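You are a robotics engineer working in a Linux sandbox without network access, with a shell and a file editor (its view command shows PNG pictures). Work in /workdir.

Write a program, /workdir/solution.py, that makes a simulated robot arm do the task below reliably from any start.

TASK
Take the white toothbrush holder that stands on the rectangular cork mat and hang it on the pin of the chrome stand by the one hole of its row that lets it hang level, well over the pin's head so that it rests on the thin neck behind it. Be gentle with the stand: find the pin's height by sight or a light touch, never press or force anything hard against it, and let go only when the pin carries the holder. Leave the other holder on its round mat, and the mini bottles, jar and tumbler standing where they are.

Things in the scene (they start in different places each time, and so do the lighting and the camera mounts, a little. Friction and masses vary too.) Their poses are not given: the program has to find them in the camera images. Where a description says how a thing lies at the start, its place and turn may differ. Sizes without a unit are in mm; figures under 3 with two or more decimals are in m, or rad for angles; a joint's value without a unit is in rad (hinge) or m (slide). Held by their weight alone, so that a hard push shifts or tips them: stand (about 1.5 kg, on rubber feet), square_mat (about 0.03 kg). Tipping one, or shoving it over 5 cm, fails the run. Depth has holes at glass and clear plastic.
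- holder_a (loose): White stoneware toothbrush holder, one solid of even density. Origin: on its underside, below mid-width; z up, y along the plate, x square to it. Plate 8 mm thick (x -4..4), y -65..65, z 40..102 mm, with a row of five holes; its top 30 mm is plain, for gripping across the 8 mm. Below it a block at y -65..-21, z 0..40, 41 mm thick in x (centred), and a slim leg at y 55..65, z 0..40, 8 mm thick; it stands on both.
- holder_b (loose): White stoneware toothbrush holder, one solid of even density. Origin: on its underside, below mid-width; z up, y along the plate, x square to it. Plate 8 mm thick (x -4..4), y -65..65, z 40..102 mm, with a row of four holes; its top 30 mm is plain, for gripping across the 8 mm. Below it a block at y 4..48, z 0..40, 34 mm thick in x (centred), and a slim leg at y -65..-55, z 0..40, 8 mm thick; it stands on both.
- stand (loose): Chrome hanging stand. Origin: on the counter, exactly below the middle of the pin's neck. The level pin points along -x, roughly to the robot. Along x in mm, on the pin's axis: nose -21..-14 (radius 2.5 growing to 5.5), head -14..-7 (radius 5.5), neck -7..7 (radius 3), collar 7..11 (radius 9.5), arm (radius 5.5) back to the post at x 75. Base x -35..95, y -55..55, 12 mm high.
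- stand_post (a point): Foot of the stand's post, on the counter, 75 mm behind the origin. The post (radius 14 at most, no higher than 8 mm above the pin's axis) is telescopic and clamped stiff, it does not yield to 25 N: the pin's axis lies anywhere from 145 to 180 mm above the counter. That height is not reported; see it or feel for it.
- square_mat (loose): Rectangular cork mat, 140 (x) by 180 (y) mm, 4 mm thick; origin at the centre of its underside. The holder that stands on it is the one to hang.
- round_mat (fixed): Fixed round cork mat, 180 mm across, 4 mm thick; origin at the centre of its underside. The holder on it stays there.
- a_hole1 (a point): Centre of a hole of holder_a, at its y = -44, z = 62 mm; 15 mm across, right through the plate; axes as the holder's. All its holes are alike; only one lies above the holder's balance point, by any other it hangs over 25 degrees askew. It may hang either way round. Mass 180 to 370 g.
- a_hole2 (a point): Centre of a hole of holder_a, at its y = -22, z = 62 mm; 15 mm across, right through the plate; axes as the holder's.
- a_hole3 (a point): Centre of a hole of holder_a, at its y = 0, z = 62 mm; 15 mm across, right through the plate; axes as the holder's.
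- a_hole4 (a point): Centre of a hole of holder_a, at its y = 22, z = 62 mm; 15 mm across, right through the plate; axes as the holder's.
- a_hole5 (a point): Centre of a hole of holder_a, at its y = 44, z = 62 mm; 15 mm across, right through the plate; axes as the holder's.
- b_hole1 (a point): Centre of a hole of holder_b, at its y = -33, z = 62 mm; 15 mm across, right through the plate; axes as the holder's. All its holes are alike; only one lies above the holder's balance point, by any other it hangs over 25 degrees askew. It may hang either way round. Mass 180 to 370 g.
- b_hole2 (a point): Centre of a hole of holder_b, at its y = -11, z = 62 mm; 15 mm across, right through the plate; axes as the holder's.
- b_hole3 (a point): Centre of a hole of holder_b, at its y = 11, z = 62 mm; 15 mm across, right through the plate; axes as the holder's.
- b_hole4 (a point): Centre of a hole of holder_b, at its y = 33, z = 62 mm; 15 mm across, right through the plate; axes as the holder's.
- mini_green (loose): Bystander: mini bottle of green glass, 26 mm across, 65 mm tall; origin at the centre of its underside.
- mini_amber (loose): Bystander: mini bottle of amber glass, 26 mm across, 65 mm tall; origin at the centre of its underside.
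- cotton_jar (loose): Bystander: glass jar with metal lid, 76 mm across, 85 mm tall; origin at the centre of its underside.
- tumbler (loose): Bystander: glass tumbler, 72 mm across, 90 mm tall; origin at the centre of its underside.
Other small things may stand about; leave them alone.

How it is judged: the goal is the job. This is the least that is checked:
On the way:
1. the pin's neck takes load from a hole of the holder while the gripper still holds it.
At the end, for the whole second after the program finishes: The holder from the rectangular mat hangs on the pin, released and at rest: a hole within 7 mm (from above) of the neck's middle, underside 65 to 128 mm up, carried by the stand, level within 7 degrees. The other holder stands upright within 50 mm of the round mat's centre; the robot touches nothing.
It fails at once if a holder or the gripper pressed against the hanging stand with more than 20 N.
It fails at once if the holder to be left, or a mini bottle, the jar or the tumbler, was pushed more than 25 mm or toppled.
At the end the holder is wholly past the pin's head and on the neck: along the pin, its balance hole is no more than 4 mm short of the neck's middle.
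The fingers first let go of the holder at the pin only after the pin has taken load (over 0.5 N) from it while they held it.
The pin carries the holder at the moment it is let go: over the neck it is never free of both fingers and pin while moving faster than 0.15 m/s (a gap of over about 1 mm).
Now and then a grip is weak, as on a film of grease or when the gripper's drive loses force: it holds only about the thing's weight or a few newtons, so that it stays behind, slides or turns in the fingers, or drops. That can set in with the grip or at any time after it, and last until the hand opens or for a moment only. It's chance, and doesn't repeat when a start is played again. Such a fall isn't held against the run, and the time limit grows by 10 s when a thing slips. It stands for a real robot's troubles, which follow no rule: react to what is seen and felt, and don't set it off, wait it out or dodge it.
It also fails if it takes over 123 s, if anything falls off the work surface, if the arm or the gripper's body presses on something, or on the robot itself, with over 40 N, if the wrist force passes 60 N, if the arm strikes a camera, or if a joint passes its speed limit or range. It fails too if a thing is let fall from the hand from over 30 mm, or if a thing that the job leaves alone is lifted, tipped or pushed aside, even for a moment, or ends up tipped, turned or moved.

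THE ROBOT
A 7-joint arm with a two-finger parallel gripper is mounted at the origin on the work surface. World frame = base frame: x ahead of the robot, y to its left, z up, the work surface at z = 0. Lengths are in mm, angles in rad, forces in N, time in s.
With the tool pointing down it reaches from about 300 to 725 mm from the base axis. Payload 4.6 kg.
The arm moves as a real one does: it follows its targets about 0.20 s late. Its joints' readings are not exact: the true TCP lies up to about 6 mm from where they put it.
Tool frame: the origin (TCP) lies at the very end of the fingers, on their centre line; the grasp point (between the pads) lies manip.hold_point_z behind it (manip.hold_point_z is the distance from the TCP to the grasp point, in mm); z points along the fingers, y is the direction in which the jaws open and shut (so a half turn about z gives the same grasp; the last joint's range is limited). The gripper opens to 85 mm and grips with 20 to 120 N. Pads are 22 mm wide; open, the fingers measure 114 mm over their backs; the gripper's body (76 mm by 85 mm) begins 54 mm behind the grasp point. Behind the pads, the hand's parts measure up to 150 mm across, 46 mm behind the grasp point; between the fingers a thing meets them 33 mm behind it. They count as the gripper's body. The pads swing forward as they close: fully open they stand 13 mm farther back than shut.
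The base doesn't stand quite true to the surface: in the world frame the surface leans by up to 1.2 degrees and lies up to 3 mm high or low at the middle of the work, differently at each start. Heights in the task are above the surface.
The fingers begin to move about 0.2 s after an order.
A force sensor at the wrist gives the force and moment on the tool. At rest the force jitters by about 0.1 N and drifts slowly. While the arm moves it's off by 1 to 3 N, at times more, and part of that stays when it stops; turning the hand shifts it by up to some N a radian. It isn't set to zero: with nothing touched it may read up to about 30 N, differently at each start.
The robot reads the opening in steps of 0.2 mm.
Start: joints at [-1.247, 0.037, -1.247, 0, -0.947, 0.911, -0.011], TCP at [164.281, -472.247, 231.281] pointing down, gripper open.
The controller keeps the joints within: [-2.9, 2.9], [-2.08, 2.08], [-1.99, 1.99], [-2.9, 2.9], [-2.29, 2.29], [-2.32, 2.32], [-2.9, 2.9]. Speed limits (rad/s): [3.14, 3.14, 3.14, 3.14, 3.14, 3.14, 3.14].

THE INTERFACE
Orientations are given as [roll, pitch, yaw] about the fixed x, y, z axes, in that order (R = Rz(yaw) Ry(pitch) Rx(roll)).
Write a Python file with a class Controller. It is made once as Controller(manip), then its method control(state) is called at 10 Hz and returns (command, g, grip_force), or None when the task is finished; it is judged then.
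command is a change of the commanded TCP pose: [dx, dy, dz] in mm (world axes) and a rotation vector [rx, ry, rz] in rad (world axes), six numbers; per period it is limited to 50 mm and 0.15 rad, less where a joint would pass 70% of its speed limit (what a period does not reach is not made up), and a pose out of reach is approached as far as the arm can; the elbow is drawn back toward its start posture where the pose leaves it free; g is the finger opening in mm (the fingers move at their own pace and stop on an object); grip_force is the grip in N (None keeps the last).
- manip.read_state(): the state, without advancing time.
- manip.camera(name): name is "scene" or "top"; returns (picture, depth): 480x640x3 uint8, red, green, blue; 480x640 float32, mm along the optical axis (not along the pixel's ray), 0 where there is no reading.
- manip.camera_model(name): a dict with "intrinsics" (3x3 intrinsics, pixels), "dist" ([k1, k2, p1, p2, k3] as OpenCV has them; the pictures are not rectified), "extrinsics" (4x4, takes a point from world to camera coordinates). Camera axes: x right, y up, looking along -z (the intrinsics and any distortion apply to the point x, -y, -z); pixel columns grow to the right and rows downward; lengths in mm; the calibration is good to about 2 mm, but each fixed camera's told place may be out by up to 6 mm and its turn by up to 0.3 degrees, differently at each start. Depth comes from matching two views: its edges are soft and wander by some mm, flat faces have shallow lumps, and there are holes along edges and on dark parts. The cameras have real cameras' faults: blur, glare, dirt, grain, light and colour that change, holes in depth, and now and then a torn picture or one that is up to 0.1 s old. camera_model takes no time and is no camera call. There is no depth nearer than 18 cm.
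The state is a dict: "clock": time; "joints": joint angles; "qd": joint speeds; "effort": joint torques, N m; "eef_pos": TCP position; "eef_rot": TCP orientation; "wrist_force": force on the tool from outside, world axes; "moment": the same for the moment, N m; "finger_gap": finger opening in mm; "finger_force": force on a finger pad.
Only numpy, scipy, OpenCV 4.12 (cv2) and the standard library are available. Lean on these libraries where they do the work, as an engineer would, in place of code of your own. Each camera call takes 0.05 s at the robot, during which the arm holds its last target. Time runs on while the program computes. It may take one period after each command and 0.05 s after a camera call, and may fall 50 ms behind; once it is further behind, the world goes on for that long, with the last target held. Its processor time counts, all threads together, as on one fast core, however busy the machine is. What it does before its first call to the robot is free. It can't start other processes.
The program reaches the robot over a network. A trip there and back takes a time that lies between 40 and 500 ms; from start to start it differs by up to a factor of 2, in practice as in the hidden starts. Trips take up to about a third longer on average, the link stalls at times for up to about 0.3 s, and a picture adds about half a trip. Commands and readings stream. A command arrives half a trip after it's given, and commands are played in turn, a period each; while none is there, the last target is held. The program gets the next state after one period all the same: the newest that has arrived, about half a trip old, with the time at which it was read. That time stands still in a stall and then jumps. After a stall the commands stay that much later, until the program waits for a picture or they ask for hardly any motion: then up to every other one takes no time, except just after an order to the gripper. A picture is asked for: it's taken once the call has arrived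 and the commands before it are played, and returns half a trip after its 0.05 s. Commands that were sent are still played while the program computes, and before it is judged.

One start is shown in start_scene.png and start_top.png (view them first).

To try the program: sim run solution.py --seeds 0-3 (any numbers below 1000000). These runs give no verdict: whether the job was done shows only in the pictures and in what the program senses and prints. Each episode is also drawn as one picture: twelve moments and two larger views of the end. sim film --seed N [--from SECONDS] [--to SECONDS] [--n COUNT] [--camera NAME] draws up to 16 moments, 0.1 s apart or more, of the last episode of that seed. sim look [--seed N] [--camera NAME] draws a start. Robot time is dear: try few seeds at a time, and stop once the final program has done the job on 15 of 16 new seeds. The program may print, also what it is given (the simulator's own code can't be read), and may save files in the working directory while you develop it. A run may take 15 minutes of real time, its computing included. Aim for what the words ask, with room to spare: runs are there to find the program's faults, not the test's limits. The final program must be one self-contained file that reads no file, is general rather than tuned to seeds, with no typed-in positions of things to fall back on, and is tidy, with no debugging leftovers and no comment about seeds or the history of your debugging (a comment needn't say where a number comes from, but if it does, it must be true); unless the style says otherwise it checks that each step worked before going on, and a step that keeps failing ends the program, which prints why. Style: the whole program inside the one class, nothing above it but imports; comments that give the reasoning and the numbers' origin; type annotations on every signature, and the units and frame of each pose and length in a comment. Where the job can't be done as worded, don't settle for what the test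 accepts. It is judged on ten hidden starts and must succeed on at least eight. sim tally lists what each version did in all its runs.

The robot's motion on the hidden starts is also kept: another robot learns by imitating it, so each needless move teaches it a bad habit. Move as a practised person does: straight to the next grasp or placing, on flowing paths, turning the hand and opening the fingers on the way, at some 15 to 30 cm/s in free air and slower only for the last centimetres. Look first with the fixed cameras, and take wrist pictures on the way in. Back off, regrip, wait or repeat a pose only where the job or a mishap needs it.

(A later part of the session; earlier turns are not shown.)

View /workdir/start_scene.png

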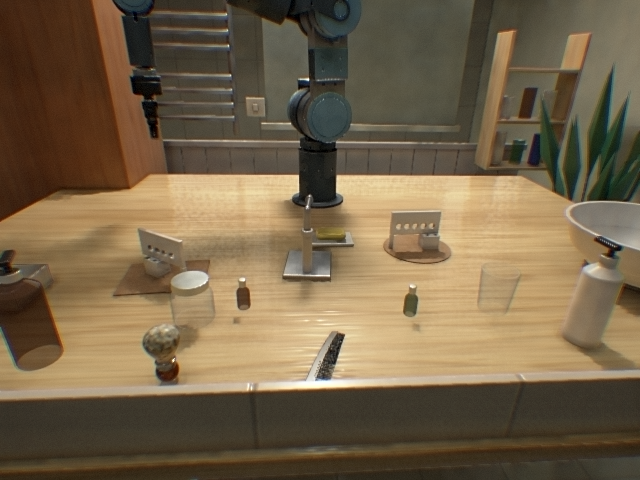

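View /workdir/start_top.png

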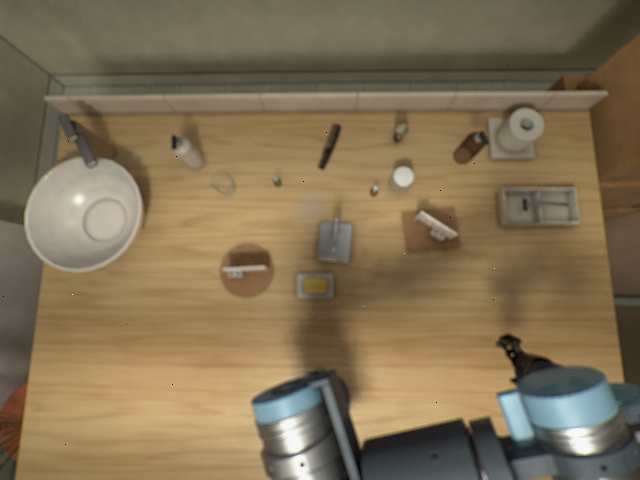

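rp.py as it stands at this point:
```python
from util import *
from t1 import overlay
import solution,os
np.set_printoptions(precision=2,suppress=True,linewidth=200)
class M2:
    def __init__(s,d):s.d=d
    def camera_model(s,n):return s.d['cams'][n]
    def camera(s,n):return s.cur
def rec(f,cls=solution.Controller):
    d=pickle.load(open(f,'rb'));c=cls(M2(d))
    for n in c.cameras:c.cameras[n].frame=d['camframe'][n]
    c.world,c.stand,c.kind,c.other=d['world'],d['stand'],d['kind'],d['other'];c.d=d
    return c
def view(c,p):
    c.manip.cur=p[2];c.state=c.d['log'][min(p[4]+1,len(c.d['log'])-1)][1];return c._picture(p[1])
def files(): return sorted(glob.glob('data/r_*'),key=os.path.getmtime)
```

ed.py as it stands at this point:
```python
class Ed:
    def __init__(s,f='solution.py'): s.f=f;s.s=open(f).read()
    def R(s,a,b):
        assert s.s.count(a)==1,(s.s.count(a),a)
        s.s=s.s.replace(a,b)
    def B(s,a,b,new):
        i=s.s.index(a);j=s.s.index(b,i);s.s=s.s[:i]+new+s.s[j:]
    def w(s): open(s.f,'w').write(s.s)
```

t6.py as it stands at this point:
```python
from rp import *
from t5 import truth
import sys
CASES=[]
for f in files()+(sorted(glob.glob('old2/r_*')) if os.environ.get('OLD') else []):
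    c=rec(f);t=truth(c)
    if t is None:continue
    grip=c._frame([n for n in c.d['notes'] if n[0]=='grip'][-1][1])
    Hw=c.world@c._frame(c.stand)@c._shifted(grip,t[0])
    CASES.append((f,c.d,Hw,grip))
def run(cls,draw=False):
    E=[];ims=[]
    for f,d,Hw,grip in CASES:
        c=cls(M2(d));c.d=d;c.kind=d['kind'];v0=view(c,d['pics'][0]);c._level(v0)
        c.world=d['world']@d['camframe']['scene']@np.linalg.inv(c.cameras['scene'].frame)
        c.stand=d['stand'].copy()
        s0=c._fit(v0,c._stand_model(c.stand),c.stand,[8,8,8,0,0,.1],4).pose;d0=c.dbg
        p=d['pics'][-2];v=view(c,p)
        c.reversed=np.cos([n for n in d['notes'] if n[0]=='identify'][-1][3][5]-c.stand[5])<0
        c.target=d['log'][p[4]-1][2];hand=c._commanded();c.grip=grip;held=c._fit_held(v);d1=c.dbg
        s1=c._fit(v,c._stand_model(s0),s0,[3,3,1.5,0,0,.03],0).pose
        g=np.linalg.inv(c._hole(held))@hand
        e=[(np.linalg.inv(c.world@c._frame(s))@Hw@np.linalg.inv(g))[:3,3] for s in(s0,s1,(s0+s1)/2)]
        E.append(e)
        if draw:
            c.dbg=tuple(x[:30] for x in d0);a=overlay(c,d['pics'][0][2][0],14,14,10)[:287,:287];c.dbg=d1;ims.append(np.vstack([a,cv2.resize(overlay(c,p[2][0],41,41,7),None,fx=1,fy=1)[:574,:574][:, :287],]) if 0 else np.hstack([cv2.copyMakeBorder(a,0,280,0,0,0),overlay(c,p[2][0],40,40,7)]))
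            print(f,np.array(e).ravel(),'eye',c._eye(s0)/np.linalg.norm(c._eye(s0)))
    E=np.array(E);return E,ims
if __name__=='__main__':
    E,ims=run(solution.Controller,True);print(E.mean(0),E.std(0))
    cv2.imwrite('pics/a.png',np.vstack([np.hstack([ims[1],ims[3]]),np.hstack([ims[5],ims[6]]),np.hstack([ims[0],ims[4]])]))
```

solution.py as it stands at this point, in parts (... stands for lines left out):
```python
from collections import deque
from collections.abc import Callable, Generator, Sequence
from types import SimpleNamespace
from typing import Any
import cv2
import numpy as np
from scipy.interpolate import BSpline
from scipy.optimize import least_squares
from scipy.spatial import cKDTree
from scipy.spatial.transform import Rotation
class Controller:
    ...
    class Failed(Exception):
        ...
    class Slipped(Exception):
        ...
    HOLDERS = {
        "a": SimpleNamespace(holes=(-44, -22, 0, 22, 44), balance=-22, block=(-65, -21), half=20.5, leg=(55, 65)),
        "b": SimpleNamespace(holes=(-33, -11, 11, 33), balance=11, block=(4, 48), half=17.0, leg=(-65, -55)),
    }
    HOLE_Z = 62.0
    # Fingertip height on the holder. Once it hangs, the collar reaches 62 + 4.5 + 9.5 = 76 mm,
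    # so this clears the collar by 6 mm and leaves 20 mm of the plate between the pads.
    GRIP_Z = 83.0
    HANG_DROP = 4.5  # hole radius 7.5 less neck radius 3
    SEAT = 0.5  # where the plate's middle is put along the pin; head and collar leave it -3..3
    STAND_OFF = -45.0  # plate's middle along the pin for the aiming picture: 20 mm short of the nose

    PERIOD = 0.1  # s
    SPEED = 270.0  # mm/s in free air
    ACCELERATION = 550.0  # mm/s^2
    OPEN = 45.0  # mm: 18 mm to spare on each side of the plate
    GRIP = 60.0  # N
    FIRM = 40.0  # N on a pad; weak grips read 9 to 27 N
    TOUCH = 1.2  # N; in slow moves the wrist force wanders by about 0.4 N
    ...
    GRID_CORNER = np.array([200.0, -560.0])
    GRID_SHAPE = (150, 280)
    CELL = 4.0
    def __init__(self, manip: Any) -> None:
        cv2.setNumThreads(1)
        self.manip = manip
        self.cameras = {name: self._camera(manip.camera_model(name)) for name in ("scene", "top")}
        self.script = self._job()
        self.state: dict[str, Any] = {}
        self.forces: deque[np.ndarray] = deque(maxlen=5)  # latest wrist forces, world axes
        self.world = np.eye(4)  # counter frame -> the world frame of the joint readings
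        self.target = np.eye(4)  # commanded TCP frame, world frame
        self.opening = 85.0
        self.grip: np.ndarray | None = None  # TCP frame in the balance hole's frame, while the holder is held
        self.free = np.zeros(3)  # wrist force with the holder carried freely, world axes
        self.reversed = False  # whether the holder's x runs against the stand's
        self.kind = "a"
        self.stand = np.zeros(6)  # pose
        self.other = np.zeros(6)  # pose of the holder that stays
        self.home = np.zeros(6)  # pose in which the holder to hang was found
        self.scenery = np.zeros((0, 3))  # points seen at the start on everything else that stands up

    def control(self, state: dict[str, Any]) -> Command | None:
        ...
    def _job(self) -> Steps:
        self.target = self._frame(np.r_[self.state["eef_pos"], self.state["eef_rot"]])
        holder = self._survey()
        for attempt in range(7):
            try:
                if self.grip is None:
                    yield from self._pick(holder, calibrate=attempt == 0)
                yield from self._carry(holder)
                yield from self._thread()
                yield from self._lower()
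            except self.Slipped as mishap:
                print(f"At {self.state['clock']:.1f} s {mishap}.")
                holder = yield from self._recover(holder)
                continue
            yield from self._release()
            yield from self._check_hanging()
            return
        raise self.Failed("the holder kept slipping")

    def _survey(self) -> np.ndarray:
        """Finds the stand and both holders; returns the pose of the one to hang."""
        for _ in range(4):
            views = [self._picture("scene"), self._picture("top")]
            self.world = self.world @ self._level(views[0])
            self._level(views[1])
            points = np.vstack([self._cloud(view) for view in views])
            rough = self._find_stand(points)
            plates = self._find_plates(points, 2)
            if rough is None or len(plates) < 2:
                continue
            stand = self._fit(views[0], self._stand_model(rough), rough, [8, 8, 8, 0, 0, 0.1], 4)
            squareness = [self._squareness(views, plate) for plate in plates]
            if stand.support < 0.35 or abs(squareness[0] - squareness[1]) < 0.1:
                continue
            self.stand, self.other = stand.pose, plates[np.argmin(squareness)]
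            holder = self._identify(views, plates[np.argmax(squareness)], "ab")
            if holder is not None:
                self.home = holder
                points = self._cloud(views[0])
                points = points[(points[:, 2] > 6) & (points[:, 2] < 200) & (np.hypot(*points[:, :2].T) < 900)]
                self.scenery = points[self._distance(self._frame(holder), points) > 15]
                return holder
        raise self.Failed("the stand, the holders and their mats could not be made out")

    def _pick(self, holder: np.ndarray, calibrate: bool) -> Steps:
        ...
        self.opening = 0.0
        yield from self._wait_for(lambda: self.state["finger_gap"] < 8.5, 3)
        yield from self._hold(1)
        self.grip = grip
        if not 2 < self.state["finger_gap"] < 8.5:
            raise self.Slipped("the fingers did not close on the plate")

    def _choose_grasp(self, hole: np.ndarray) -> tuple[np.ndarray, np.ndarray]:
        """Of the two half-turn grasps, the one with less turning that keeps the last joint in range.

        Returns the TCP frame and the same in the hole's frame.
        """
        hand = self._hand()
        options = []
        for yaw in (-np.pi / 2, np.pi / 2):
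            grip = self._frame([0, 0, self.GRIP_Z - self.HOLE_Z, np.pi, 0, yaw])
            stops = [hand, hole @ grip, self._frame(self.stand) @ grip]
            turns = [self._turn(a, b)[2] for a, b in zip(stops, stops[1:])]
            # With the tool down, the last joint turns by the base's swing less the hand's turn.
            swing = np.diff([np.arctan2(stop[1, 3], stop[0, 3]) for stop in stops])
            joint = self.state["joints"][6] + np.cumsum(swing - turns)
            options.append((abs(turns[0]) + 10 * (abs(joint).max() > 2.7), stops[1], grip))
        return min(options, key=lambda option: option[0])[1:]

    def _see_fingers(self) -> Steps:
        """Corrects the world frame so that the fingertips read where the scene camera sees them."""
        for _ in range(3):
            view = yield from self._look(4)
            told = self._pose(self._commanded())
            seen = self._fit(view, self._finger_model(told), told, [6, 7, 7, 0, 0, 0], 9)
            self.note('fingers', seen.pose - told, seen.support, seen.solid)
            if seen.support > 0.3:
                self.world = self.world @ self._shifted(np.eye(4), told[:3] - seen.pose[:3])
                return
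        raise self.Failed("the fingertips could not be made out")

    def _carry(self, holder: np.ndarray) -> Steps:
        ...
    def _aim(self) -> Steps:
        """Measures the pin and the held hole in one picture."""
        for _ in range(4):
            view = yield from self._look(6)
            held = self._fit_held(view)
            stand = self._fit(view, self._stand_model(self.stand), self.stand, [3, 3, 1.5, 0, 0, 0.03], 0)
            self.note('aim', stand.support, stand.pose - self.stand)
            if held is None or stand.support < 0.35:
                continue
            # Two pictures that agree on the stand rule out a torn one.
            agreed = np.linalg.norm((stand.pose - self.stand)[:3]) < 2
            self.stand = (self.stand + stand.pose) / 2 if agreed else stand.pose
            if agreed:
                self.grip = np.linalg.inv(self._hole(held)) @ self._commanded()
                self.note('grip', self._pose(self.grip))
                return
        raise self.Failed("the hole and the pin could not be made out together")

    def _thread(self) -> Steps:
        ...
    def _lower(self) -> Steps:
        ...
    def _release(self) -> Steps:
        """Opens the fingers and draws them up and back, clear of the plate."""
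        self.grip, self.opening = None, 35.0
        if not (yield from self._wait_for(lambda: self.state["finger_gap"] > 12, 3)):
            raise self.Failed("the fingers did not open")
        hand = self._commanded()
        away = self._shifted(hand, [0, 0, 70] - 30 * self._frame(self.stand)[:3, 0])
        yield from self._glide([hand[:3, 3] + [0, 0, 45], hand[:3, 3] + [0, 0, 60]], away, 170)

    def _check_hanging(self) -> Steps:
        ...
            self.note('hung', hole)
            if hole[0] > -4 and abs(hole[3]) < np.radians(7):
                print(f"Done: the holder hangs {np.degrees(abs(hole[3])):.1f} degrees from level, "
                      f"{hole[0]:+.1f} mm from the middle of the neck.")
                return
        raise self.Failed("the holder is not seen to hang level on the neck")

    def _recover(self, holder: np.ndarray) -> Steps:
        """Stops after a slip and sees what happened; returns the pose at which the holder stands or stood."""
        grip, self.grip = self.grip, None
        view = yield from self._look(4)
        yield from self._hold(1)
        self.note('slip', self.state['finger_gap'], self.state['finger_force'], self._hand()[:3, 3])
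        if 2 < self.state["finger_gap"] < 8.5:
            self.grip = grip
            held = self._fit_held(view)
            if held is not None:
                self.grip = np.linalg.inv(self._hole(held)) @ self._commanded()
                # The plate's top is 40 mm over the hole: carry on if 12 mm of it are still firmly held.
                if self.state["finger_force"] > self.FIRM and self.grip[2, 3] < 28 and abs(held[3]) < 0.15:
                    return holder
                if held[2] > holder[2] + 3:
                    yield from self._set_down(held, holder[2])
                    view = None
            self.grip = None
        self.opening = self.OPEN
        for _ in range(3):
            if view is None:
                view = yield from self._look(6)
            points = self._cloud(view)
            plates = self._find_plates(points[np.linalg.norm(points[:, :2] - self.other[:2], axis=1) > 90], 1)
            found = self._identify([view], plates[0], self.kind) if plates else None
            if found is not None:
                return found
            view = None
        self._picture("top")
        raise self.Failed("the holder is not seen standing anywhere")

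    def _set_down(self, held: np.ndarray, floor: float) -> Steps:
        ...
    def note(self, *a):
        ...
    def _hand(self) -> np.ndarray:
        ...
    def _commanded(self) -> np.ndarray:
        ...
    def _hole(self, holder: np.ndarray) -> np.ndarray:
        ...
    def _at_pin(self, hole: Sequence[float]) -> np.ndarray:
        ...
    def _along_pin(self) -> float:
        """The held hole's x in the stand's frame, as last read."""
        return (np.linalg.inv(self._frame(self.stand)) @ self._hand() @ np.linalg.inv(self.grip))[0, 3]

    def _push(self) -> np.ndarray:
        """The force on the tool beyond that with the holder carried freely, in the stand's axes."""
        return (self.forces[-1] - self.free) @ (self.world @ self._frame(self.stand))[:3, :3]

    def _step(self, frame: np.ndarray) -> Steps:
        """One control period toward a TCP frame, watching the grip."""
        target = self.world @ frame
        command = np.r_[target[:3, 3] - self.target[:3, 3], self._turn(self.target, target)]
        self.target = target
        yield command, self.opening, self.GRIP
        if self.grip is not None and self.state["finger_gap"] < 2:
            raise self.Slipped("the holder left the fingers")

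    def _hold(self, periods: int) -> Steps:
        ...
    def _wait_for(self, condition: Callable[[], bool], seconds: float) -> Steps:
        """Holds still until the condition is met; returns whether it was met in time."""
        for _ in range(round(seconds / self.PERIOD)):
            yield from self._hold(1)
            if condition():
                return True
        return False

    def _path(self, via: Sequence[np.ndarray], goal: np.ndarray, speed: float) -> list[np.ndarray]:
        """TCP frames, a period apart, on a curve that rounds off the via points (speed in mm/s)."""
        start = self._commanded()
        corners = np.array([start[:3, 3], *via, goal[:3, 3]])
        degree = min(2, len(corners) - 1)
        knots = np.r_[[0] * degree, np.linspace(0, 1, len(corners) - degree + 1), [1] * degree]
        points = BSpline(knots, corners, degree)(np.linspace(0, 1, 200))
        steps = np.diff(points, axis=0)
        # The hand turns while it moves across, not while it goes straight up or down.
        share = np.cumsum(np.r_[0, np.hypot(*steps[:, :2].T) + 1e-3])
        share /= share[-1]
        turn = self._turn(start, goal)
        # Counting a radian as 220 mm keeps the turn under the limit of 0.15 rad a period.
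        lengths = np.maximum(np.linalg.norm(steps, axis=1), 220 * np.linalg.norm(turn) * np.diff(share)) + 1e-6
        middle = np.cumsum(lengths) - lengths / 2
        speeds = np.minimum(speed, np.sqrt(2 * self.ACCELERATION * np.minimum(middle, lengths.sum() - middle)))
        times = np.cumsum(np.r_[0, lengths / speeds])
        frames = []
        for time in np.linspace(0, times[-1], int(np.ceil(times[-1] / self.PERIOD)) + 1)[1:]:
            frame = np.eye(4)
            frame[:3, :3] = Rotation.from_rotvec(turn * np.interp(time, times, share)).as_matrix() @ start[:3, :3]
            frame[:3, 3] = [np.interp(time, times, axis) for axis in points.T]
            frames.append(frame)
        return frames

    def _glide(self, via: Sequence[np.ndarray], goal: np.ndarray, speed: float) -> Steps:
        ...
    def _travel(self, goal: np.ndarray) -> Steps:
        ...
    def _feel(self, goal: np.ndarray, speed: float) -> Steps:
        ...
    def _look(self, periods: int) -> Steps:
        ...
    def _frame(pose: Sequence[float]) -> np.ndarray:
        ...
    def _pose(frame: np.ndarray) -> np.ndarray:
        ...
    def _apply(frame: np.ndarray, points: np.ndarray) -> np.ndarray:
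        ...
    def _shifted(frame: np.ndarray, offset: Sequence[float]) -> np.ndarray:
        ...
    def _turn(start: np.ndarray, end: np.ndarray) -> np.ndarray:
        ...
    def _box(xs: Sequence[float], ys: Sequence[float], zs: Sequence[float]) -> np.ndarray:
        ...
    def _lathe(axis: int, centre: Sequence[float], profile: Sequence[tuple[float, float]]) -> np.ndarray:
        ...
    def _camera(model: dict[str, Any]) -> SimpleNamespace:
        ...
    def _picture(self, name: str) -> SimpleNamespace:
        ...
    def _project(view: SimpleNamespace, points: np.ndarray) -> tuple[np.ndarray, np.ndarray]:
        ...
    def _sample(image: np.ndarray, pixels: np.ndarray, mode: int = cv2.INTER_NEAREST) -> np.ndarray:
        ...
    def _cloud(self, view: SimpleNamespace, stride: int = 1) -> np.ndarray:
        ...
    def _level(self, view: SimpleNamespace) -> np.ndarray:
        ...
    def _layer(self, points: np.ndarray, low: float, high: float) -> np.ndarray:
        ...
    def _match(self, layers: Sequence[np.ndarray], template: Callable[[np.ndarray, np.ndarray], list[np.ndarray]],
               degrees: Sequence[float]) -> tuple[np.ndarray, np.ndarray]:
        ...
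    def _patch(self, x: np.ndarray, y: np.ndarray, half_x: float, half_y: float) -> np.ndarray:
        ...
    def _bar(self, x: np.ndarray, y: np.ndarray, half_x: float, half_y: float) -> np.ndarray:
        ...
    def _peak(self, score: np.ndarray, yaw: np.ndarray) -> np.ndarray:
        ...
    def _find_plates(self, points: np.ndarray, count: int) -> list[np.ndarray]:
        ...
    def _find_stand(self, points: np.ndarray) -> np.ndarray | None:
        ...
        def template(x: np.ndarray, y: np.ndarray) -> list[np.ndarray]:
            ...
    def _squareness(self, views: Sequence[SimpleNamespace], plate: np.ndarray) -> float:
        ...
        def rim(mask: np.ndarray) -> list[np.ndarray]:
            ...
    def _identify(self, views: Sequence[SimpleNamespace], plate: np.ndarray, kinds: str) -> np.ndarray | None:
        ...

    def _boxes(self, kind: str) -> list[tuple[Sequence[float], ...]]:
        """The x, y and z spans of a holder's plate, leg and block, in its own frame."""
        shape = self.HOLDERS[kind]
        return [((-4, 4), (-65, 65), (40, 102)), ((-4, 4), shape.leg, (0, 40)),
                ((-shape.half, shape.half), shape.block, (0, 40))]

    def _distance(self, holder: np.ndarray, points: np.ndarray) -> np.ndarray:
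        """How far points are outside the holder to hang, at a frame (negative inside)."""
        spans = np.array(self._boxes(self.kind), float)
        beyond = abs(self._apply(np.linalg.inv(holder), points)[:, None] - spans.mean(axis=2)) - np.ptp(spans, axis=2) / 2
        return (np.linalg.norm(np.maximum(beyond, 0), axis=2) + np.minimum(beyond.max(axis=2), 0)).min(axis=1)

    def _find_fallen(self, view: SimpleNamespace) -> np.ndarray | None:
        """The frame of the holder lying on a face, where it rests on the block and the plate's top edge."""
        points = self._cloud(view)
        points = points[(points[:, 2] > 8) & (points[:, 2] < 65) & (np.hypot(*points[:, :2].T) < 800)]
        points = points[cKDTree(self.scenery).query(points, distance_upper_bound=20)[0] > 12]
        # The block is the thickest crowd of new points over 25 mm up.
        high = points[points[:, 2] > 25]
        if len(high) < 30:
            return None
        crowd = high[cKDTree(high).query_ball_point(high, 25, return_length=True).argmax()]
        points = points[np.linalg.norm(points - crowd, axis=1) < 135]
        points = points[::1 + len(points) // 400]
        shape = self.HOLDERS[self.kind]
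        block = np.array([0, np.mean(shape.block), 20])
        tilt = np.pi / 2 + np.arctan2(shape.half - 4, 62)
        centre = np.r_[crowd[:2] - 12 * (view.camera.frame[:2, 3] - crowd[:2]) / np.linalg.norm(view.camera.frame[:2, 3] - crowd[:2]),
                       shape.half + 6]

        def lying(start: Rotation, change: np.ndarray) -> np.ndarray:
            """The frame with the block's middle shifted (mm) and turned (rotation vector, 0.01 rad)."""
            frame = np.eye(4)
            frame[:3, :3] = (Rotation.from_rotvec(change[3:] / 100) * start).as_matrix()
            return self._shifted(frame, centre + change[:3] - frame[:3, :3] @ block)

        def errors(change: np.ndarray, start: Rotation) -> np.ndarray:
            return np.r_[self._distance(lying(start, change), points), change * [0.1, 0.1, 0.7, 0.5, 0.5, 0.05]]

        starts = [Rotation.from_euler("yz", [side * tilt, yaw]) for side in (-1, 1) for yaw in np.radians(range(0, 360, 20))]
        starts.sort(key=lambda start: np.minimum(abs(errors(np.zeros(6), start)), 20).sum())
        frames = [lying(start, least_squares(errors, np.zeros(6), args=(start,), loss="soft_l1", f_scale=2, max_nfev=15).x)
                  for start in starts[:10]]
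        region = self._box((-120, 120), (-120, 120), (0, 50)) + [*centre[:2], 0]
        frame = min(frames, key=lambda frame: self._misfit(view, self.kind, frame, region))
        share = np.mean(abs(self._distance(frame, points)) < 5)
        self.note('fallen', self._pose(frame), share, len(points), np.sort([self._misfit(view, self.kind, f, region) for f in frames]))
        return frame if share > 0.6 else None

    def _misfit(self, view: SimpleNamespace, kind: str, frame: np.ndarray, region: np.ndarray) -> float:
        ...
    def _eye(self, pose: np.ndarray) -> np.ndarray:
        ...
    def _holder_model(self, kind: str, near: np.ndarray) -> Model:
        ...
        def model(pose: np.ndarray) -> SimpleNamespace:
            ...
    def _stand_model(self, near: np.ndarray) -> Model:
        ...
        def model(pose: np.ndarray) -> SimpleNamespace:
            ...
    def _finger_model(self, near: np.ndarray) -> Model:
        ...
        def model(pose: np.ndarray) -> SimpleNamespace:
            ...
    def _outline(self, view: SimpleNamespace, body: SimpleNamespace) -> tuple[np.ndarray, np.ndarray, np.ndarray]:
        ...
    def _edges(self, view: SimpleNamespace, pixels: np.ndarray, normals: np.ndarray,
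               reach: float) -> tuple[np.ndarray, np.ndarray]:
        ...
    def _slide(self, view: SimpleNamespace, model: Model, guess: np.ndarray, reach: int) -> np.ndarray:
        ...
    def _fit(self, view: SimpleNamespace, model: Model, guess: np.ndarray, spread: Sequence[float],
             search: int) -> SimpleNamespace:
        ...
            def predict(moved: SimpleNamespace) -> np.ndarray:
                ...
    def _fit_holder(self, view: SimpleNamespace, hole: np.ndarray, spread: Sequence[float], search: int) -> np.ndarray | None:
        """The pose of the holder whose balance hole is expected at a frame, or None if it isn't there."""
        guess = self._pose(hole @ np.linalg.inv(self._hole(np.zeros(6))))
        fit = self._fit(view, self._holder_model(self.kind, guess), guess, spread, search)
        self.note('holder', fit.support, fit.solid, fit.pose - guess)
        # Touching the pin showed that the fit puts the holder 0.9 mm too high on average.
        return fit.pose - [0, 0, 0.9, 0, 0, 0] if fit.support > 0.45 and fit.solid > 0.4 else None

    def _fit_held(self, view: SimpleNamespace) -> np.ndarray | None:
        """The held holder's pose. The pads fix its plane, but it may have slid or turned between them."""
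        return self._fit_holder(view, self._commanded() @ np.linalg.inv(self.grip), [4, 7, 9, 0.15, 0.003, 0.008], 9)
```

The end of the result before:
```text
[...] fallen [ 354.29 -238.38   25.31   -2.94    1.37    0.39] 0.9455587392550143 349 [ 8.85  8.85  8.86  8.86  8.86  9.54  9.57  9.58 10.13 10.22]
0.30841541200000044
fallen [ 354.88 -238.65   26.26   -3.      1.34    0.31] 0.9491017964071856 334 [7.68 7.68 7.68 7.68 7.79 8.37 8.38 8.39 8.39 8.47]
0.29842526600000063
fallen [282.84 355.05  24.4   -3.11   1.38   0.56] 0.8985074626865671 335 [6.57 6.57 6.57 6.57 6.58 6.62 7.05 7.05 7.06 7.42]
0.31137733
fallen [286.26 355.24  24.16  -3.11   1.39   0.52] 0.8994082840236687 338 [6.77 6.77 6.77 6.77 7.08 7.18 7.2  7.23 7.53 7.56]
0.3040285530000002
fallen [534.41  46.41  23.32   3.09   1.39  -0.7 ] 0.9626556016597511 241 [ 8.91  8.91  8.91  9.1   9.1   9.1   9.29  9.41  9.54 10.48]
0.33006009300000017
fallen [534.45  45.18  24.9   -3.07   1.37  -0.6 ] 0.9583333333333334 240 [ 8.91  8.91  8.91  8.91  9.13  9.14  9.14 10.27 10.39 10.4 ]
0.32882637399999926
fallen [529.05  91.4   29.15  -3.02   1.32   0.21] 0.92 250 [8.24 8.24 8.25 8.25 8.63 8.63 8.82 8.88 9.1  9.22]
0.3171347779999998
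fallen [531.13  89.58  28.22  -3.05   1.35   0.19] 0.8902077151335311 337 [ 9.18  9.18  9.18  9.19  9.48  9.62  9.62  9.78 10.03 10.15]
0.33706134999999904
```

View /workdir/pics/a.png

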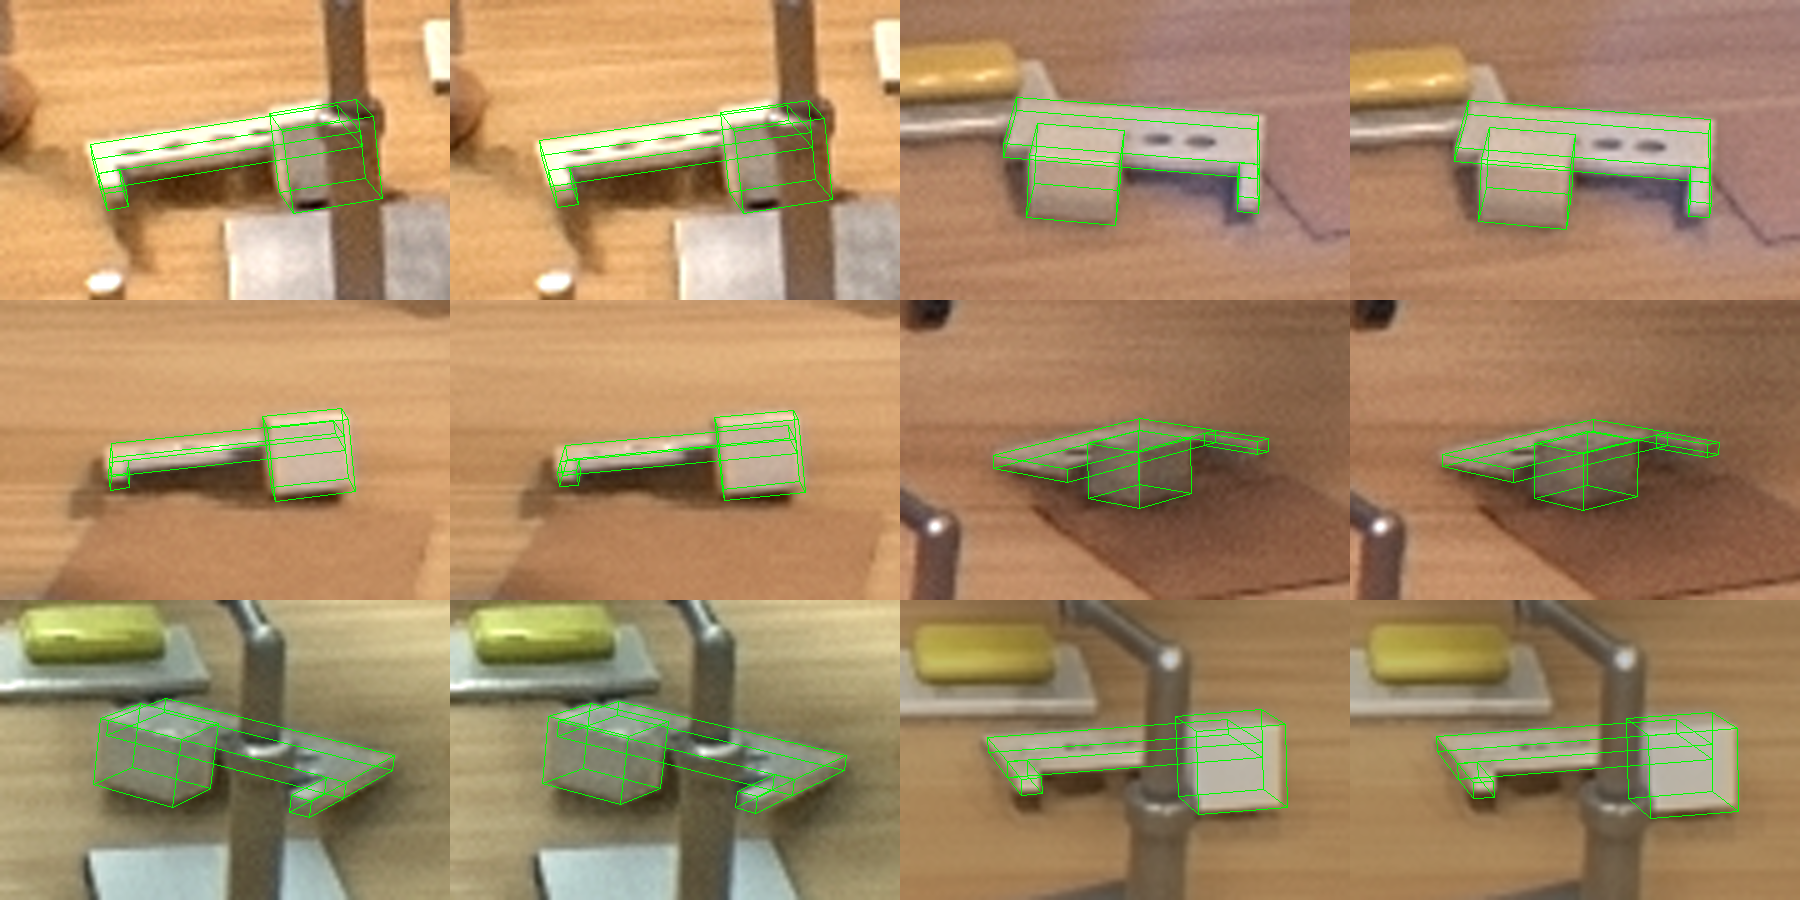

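```bash
cd /workdir; python3 - <<'E'
from rp import *
Q=[];P=[]
for f in files()+glob.glob('old3/r_*'):
    for t,s,T in pickle.load(open(f,'rb'))['log']:Q.append(s['joints']);P.append(s['eef_pos'])
Q=np.array(Q);P=np.array(P);print(Q.min(0),Q.max(0))
r=P[:,0]*np.cos(Q[:,0])+P[:,1]*np.sin(Q[:,0]);lat=-P[:,0]*np.sin(Q[:,0])+P[:,1]*np.cos(Q[:,0])
a=[Q[:,1],Q[:,1]-Q[:,2],Q[:,1]-Q[:,2]-Q[:,4],Q[:,1]-Q[:,2]-Q[:,4]+Q[:,5]]
A=np.vstack([np.c_[np.sin(a).T,0*r],np.c_[np.cos(a).T,0*r+1]]);x=np.linalg.lstsq(A,np.r_[r,P[:,2]],rcond=None)[0]
print(x,np.std(A@x-np.r_[r,P[:,2]]),np.polyfit(Q[:,3],lat,1))
for R in(330,450,600):print(R,Q[np.argmin(abs(r-R)+abs(P[:,2]-150))])
E
```

```text
[-1.25 -0.42 -1.72 -0.02 -1.19  0.58 -1.64] [ 0.75  0.73 -0.72  0.02 -0.58  1.19  2.52]
[277.34 395.84 139.33 367.93 295.5 ] 0.03999642524812488 [461.56   5.64]
330 [ 0.51 -0.28 -1.65 -0.01 -1.08  0.69  2.03]
450 [ 0.68 -0.13 -1.56 -0.01 -1.01  0.71  2.13]
600 [ 0.55  0.34 -1.1   0.   -0.78  0.91  2.17]
```

```bash
cd /workdir; python3 - <<'E'
from ed import Ed
e=Ed()
e.R("yield from self._pick(holder, calibrate=attempt == 0)","yield from self._pick(holder)")
e.R("        for attempt in range(7):","        for _ in range(7):")
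e.R("        self.home = np.zeros(6)  # pose in which the holder to hang was found\n","        self.calibrated_at: np.ndarray | None = None  # x, y where the fingertips were last measured\n")
e.R("                self.home = holder\n","")
e.R("self.scenery = points[self._distance(self._frame(holder), points) > 15]","self.scenery = points[self._distance(self._boxes(self.kind), self._frame(holder), points) > 15]")
e.B("    def _pick","        halfway =",'''    def _pick(self, holder: np.ndarray) -> Steps:
        """Grips the plate above its balance hole, where its weight can't turn it in the fingers."""
        self.reversed = np.cos(holder[5] - self.stand[5]) < 0
        grips = [self._frame([0, 0, self.GRIP_Z - self.HOLE_Z, np.pi, 0, yaw]) for yaw in (-np.pi / 2, np.pi / 2)]
        grip = min(grips, key=lambda grip: self._turning([self._hole(holder) @ grip, self._frame(self.stand) @ grip]))
        grasp = self._hole(holder) @ grip
        if self._room(grasp) < 3:
            raise self.Failed("there is no room for the hand over the holder")
        yield from self._open(self.OPEN)
        miss = np.linalg.inv(grasp) @ self._commanded()
        # The arm's error changes with its posture, so it is measured near each new place.
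        elsewhere = self.calibrated_at is None or np.linalg.norm(holder[:2] - self.calibrated_at) > 80
        if elsewhere or abs(miss[1, 3]) > 12 or abs(miss[0, 3]) > 30 or abs(miss[0, 1]) > 0.3:
            # Tips 21 mm over the plate: more than the errors of camera and arm together.
            yield from self._travel(self._shifted(grasp, [0, 0, 40]))
        if elsewhere:
            yield from self._see_fingers()
''')
e.B("    def _choose_grasp","    def _see_fingers","")
e.R('''told[:3] - seen.pose[:3])
                return
        raise self.Failed("the fingertips could not be made out")''','''told[:3] - seen.pose[:3])
                self.calibrated_at = told[:2]
                return
        if self.calibrated_at is None:
            raise self.Failed("the fingertips could not be made out")''')
e.R('''        self.grip, self.opening = None, 35.0
        if not (yield from self._wait_for(lambda: self.state["finger_gap"] > 12, 3)):
            raise self.Failed("the fingers did not open")
''','''        self.grip = None
        yield from self._open(35)
''')
e.B("    def _recover","    def note",'''    # ---------------------------------------------------------------- after a slip

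    def _recover(self, holder: np.ndarray) -> Steps:
        """Stops and sees what happened; returns the pose at which the holder stands, or stood if it is still held."""
        grip, self.grip = self.grip, None
        view = yield from self._look(4)
        yield from self._hold(1)
        self.note('slip', self.state['finger_gap'], self.state['finger_force'], self._hand()[:3, 3])
        if 2 < self.state["finger_gap"] < 8.5 and (held := self._fit_held(view, grip)) is not None:
            grip = np.linalg.inv(self._hole(held)) @ self._commanded()
            # The plate's top is 40 mm over the hole: carry on if 12 mm of it are still firmly held.
            if self.state["finger_force"] > self.FIRM and grip[2, 3] < 28 and abs(held[3]) < 0.15:
                self.grip = grip
                return holder
            if held[2] > holder[2] + 3:
                yield from self._set_down(self._hole(np.r_[held[:2], holder[2], 0, 0, held[5]]) @ grip, 2.5)
                yield from self._open(self.OPEN)
                view = yield from self._look(1)
        for _ in range(8):
            points = self._cloud(view)
            plates = self._find_plates(points[np.linalg.norm(points[:, :2] - self.other[:2], axis=1) > 90], 1)
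            if plates and (standing := self._identify([view], plates[0], self.kind)) is not None:
                return standing
            if (fallen := self._find_fallen(view)) is not None:
                yield from self._right(fallen)
            view = yield from self._look(3)
        raise self.Failed("the holder is not to be seen standing, and could not be stood up")

    def _right(self, fallen: np.ndarray) -> Steps:
        """Takes a holder that lies at a frame one step toward standing.

        Held by its block, it comes upright as the hand swings from a lean of 52 degrees on one side
        to the same on the other. The arm can lean that far only across its own direction, so the
        holder is first laid on a clear spot with its top pointing that way.
        """
        block = self._apply(fallen, self._block())
        if not self._can_swing(fallen):
            # Square to the block's face if there is room, else leaning away from what is in the way.
            grips = [self._block_grip(fallen, angle) for angle in (0, 0.2, -0.25, -0.5)]
            grip = max(grips, key=lambda grip: min(self._room(fallen @ grip), 15))
            spots = [radius * np.array([np.cos(angle), np.sin(angle)])
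                     for radius in (390, 430, 470) for angle in np.radians(range(-66, 67, 6))]
            for spot in sorted(spots, key=lambda spot: np.linalg.norm(spot - block[:2])):
                # The least turn that brings the holder's y into line with the arm.
                yaw = (np.arctan2(spot[1], spot[0]) - np.arctan2(fallen[1, 1], fallen[0, 1]) + np.pi / 2) % np.pi - np.pi / 2
                laid = self._frame([*spot, 0, 0, 0, yaw]) @ self._shifted(fallen, [-block[0], -block[1], 0])
                laid[2, 3] -= self._apply(laid, np.vstack([self._box(*box) for box in self._boxes(self.kind)]))[:, 2].min()
                way = [self._shifted(fallen @ grip, share * np.r_[spot - block[:2], 0] + [0, 0, 60]) for share in (0.25, 0.5, 0.75, 1)]
                if self._can_swing(laid) and min(map(self._room, way)) > 8:
                    print("The holder has fallen over: moving it to a clear spot.")
                    yield from self._move_by_block(fallen, laid, grip, 60)
                    return
            raise self.Failed("there is no clear spot on which to stand the fallen holder up")
        print("Standing the holder up.")
        yield from self._move_by_block(fallen, self._upright(fallen), self._block_grip(fallen, self.SWING_GRIP), 30)

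    def _block(self) -> np.ndarray:
        """Where the block is gripped (holder frame): 3 mm under its middle, to clear the plate."""
        return np.array([0, np.mean(self.HOLDERS[self.kind].block), 17])

    def _block_grip(self, fallen: np.ndarray, angle: float) -> np.ndarray:
        """The TCP frame (holder frame) across the block, the wrist at an angle from the upper face toward the top."""
        back = np.array([np.sign(fallen[2, 0]) * np.cos(angle), 0, np.sin(angle)])
        grips = []
        for jaws in ([0, 1, 0], [0, -1, 0]):
            grip = np.eye(4)
            grip[:3] = np.c_[np.cross(back, jaws), jaws, -back, self._block() - 4 * back]
            grips.append(grip)
        return min(grips, key=lambda grip: self._turning([fallen @ grip]))

    def _upright(self, fallen: np.ndarray) -> np.ndarray:
        """The frame of a fallen holder turned about its y to stand on the counter, its block in the same place."""
        upright = self._frame([0, 0, 0, 0, 0, np.arctan2(-fallen[0, 1], fallen[1, 1])])
        return self._shifted(upright, (self._apply(fallen, self._block()) - self._apply(upright, self._block())) * [1, 1, 0])

    def _can_swing(self, fallen: np.ndarray) -> bool:
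        """Whether a holder lying at a frame can be swung upright there, and then be seen."""
        block, upright = self._apply(fallen, self._block()), self._upright(fallen)
        radius, eye = np.hypot(*block[:2]), self._eye(self._pose(upright))
        if not 360 < radius < 520 or abs(block[:2] @ fallen[:2, 1]) < 0.93 * radius or abs(eye[0]) < 0.4 * abs(eye[1]):
            return False
        grip = self._block_grip(fallen, self.SWING_GRIP)
        things = self.scenery[self.scenery[:, 2] > 10]
        return (min(self._room(frame @ grip) for frame in (fallen, upright)) > 20
                and min(self._distance(self._boxes(self.kind), frame, things).min() for frame in (fallen, upright)) > 30)

    def _move_by_block(self, start: np.ndarray, end: np.ndarray, grip: np.ndarray, lift: float) -> Steps:
        """Moves the holder from one frame to another, lifted by `lift` mm; `grip` is the TCP frame in its own."""
        grasp, place = start @ grip, end @ grip
        if self._room(grasp) < 3:
            raise self.Failed("there is no room for the hand at the fallen holder")
        before = self._shifted(grasp, -70 * grasp[:3, 2])
        height = self.stand[2] + 45 if self._room(self._shifted(grasp, [0, 0, 100])) < 80 else before[2, 3] + 30
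        hand = self._commanded()[:3, 3]
        height = max(height, hand[2] + 25 * (self._room(self._commanded()) < 40))
        yield from self._glide([np.r_[hand[:2], height]], self._shifted(before, [0, 0, height - before[2, 3]]), 160)
        self.opening = 70.0  # the block is 44 mm wide
        yield from self._glide([before[:3, 3], (before + grasp)[:3, 3] / 2], grasp, 110)
        yield from self._hold(3)
        self.opening = 0.0
        yield from self._wait_for(lambda: self.state["finger_gap"] < 47, 3)
        yield from self._hold(2)
        self.note('block', self.state['finger_gap'], self.state['finger_force'], self._hand()[:3, 3] - grasp[:3, 3], self.state['joints'])
        if 38 < self.state["finger_gap"] < 47 and self.state["finger_force"] > self.FIRM:
            yield from self._glide([], self._shifted(grasp, [0, 0, lift]), 100)
            yield from self._glide([], self._shifted(place, [0, 0, lift]), 130)
            self.note('moved', self.state['finger_gap'], self.state['finger_force'], self.state['joints'])
            if self.state["finger_gap"] > 38:
                yield from self._set_down(place, 6)
        yield from self._open(70)
        # Out along the fingers, then up with the hand upright again, clear of the camera's view.
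        hand = self._commanded()
        out = self._shifted(hand, -60 * hand[:3, 2])
        yield from self._glide([], out, 120)
        yield from self._glide([], self._frame([*out[:2, 3], 160, np.pi, 0, np.arctan2(hand[0, 1], -hand[1, 1])]), 160)

    def _set_down(self, place: np.ndarray, doubt: float) -> Steps:
        """Lowers the holder until it touches, which should be within `doubt` mm of a TCP frame."""
        yield from self._glide([], self._shifted(place, [0, 0, doubt]), 60)
        yield from self._hold(9)
        self.free = np.median(self.forces, axis=0)
        if (yield from self._feel(self._shifted(place, [0, 0, -doubt]), 2.5)):
            yield from self._glide([], self._shifted(self._commanded(), [0, 0, 1]), 10)  # undo the overshoot
        self.note('set', self._push(), self._hand()[:3, 3] - place[:3, 3], self.state['joints'])

''')
e.R("    PERIOD = 0.1","""    SWING_GRIP = np.radians(38)  # half of the 104 degrees from lying to standing, less the 14 it slopes
    # Tool frame, mm: x, y and z spans of the fingers, their links, and the body with the wrist.
    HAND = (((-11, 11), (-45, 45), (-45, 0)), ((-20, 20), (-68, 68), (-105, -45)), ((-40, 40), (-43, 43), (-370, -105)))

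    PERIOD = 0.1""")
e.R("held = self._fit_held(view)\n            stand","held = self._fit_held(view, self.grip)\n            stand")
e.R("def _fit_held(self, view: SimpleNamespace)","def _fit_held(self, view: SimpleNamespace, grip: np.ndarray)")
e.R("self._commanded() @ np.linalg.inv(self.grip), [4","self._commanded() @ np.linalg.inv(grip), [4")
e.B("    def _distance","        return (np.linalg.norm(np.maximum",'''    def _distance(self, boxes: Sequence[Sequence[Sequence[float]]], frame: np.ndarray, points: np.ndarray) -> np.ndarray:
        """How far points are outside some boxes (x, y and z spans in a frame); negative inside."""
        spans = np.array(boxes, float)
        beyond = abs(self._apply(np.linalg.inv(frame), points)[:, None] - spans.mean(axis=2)) - np.ptp(spans, axis=2) / 2
''')
e.R("self._distance(lying(start, change), points)","self._distance(self._boxes(self.kind), lying(start, change), points)")
e.R("self._distance(frame, points)) < 5","self._distance(self._boxes(self.kind), frame, points)) < 5")
e.R("    def _step(",'''    def _room(self, frame: np.ndarray) -> float:
        """The hand's clearance (mm) at a TCP frame from the pin and from what stood over 20 mm high at the start."""
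        pin = self._apply(self._frame(self.stand), self._box(range(-21, 84, 7), (-8, 8), (-8, 8)))
        return self._distance(self.HAND, frame, np.vstack([pin, self.scenery[self.scenery[:, 2] > 20][::3]])).min()

    def _turning(self, stops: Sequence[np.ndarray]) -> float:
        """The hand's turn (rad) to the first of some TCP frames, plus 10 if any is beyond the last joint."""
        stops = [self._commanded(), *stops]
        turns = (np.diff([np.arctan2(stop[1, 1], stop[0, 1]) for stop in stops]) + np.pi) % (2 * np.pi) - np.pi
        # With the tool down, the last joint turns by the base's swing less the hand's turn.
        swings = np.diff([np.arctan2(stop[1, 3], stop[0, 3]) for stop in stops])
        joint = self.state["joints"][6] + np.cumsum(swings - turns)
        return abs(turns[0]) + 10 * (abs(joint).max() > 2.65)

    def _step(''')
e.R("    def _path(",'''    def _open(self, opening: float) -> Steps:
        """Sets the fingers' opening (mm) and, if they were narrower, waits until they are well on the way."""
        self.opening = opening
        gap = self.state["finger_gap"]
        if gap < opening - 15 and not (yield from self._wait_for(lambda: self.state["finger_gap"] > gap + 6, 3)):
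            raise self.Failed("the fingers did not open")

    def _path(''')
e.w()
E
sed -i 's/c._fit_held(v)/c._fit_held(v,grip)/' t6.py
cat solution.py devtail.py drop.py > dev.py; sim run dev.py --seeds 20,21,24,26 | grep -v drawn
```

```text
seed 20: ran (17.92 s, 1.39 s of it while the program computed)
  peaks (forces smoothed over 0.04 s; joint_speed as a share of its limit): {'wrist_N': 2.65, 'joint_speed': 0.3}
  printed:
    0.0 identify a [ 3.87  7.81 15.31 15.66] [435.12 316.09   4.89   0.     0.     2.86] 0.6 1.0 [571.6  -92.9  162.72   0.     0.     0.06]
    6.3 fingers [-2.52  1.85  2.09  0.    0.    0.  ] 0.86 0.98
    9.0 carry 22.0 0
    DROP at tick 27 _thread [526.68 -95.55 183.72]
    12.0 holder 0.37 0.0 [  1.57   1.29 -20.56  -0.04  -0.     0.  ]
    12.0 aim 0.72 [-1.43 -0.28 -0.24  0.    0.    0.01]
    13.5 holder 0.4 0.0 [  1.92  -1.56 -15.52   0.02  -0.    -0.  ]
    13.5 aim 0.74 [-1.13 -0.22  0.09  0.    0.    0.01]
    At 14.4 s the holder left the fingers.
    15.7 slip 0.0 0.0 [526.73 -95.74 183.97]
    15.7 fallen [ 508.59 -122.7    39.76    3.14   -1.2    -2.77] 0.77 226 [10.8  10.8  10.96 10.97 11.   11.04 11.05 11.09 11.29 11.74]
    Stopped: there is no clear spot on which to stand the fallen holder up.
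    data/r_5301_5427.pkl
seed 21: ran (3.23 s, 0.74 s of it while the program computed)
  peaks (forces smoothed over 0.04 s; joint_speed as a share of its limit): {'wrist_N': 0.04, 'joint_speed': 0.0}
  printed:
    0.0 identify b [ 4.23  9.   11.14 12.84] [452.19 268.29   6.54   0.     0.     2.42] 0.63 1.0 [631.66 -74.79 162.11   0.     0.    -0.05]
    Stopped: there is no room for the hand over the holder.
    data/r_6202_5424.pkl
seed 24: ran (3.12 s, 0.77 s of it while the program computed)
  peaks (forces smoothed over 0.04 s; joint_speed as a share of its limit): {'wrist_N': 0.06, 'joint_speed': 0.0}
  printed:
    0.0 identify a [ 7.39 11.27 18.79 19.51] [ 404.63 -211.04    3.36    0.      0.      3.15] 0.6 0.97 [604.07 -79.74 168.49   0.     0.     0.03]
    Stopped: there is no room for the hand over the holder.
    data/r_2560_5426.pkl
seed 26: ran (3.68 s, 0.74 s of it while the program computed)
  peaks (forces smoothed over 0.04 s; joint_speed as a share of its limit): {'wrist_N': 0.05, 'joint_speed': 0.0}
  printed:
    0.0 identify b [ 9.84 12.69 15.21 17.85] [ 578.94 -294.11    5.06    0.      0.      3.31] 0.7 1.0 [617.34  48.74 153.55   0.     0.     0.  ]
    Stopped: there is no room for the hand over the holder.
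    data/r_972_5425.pkl
4 run
```

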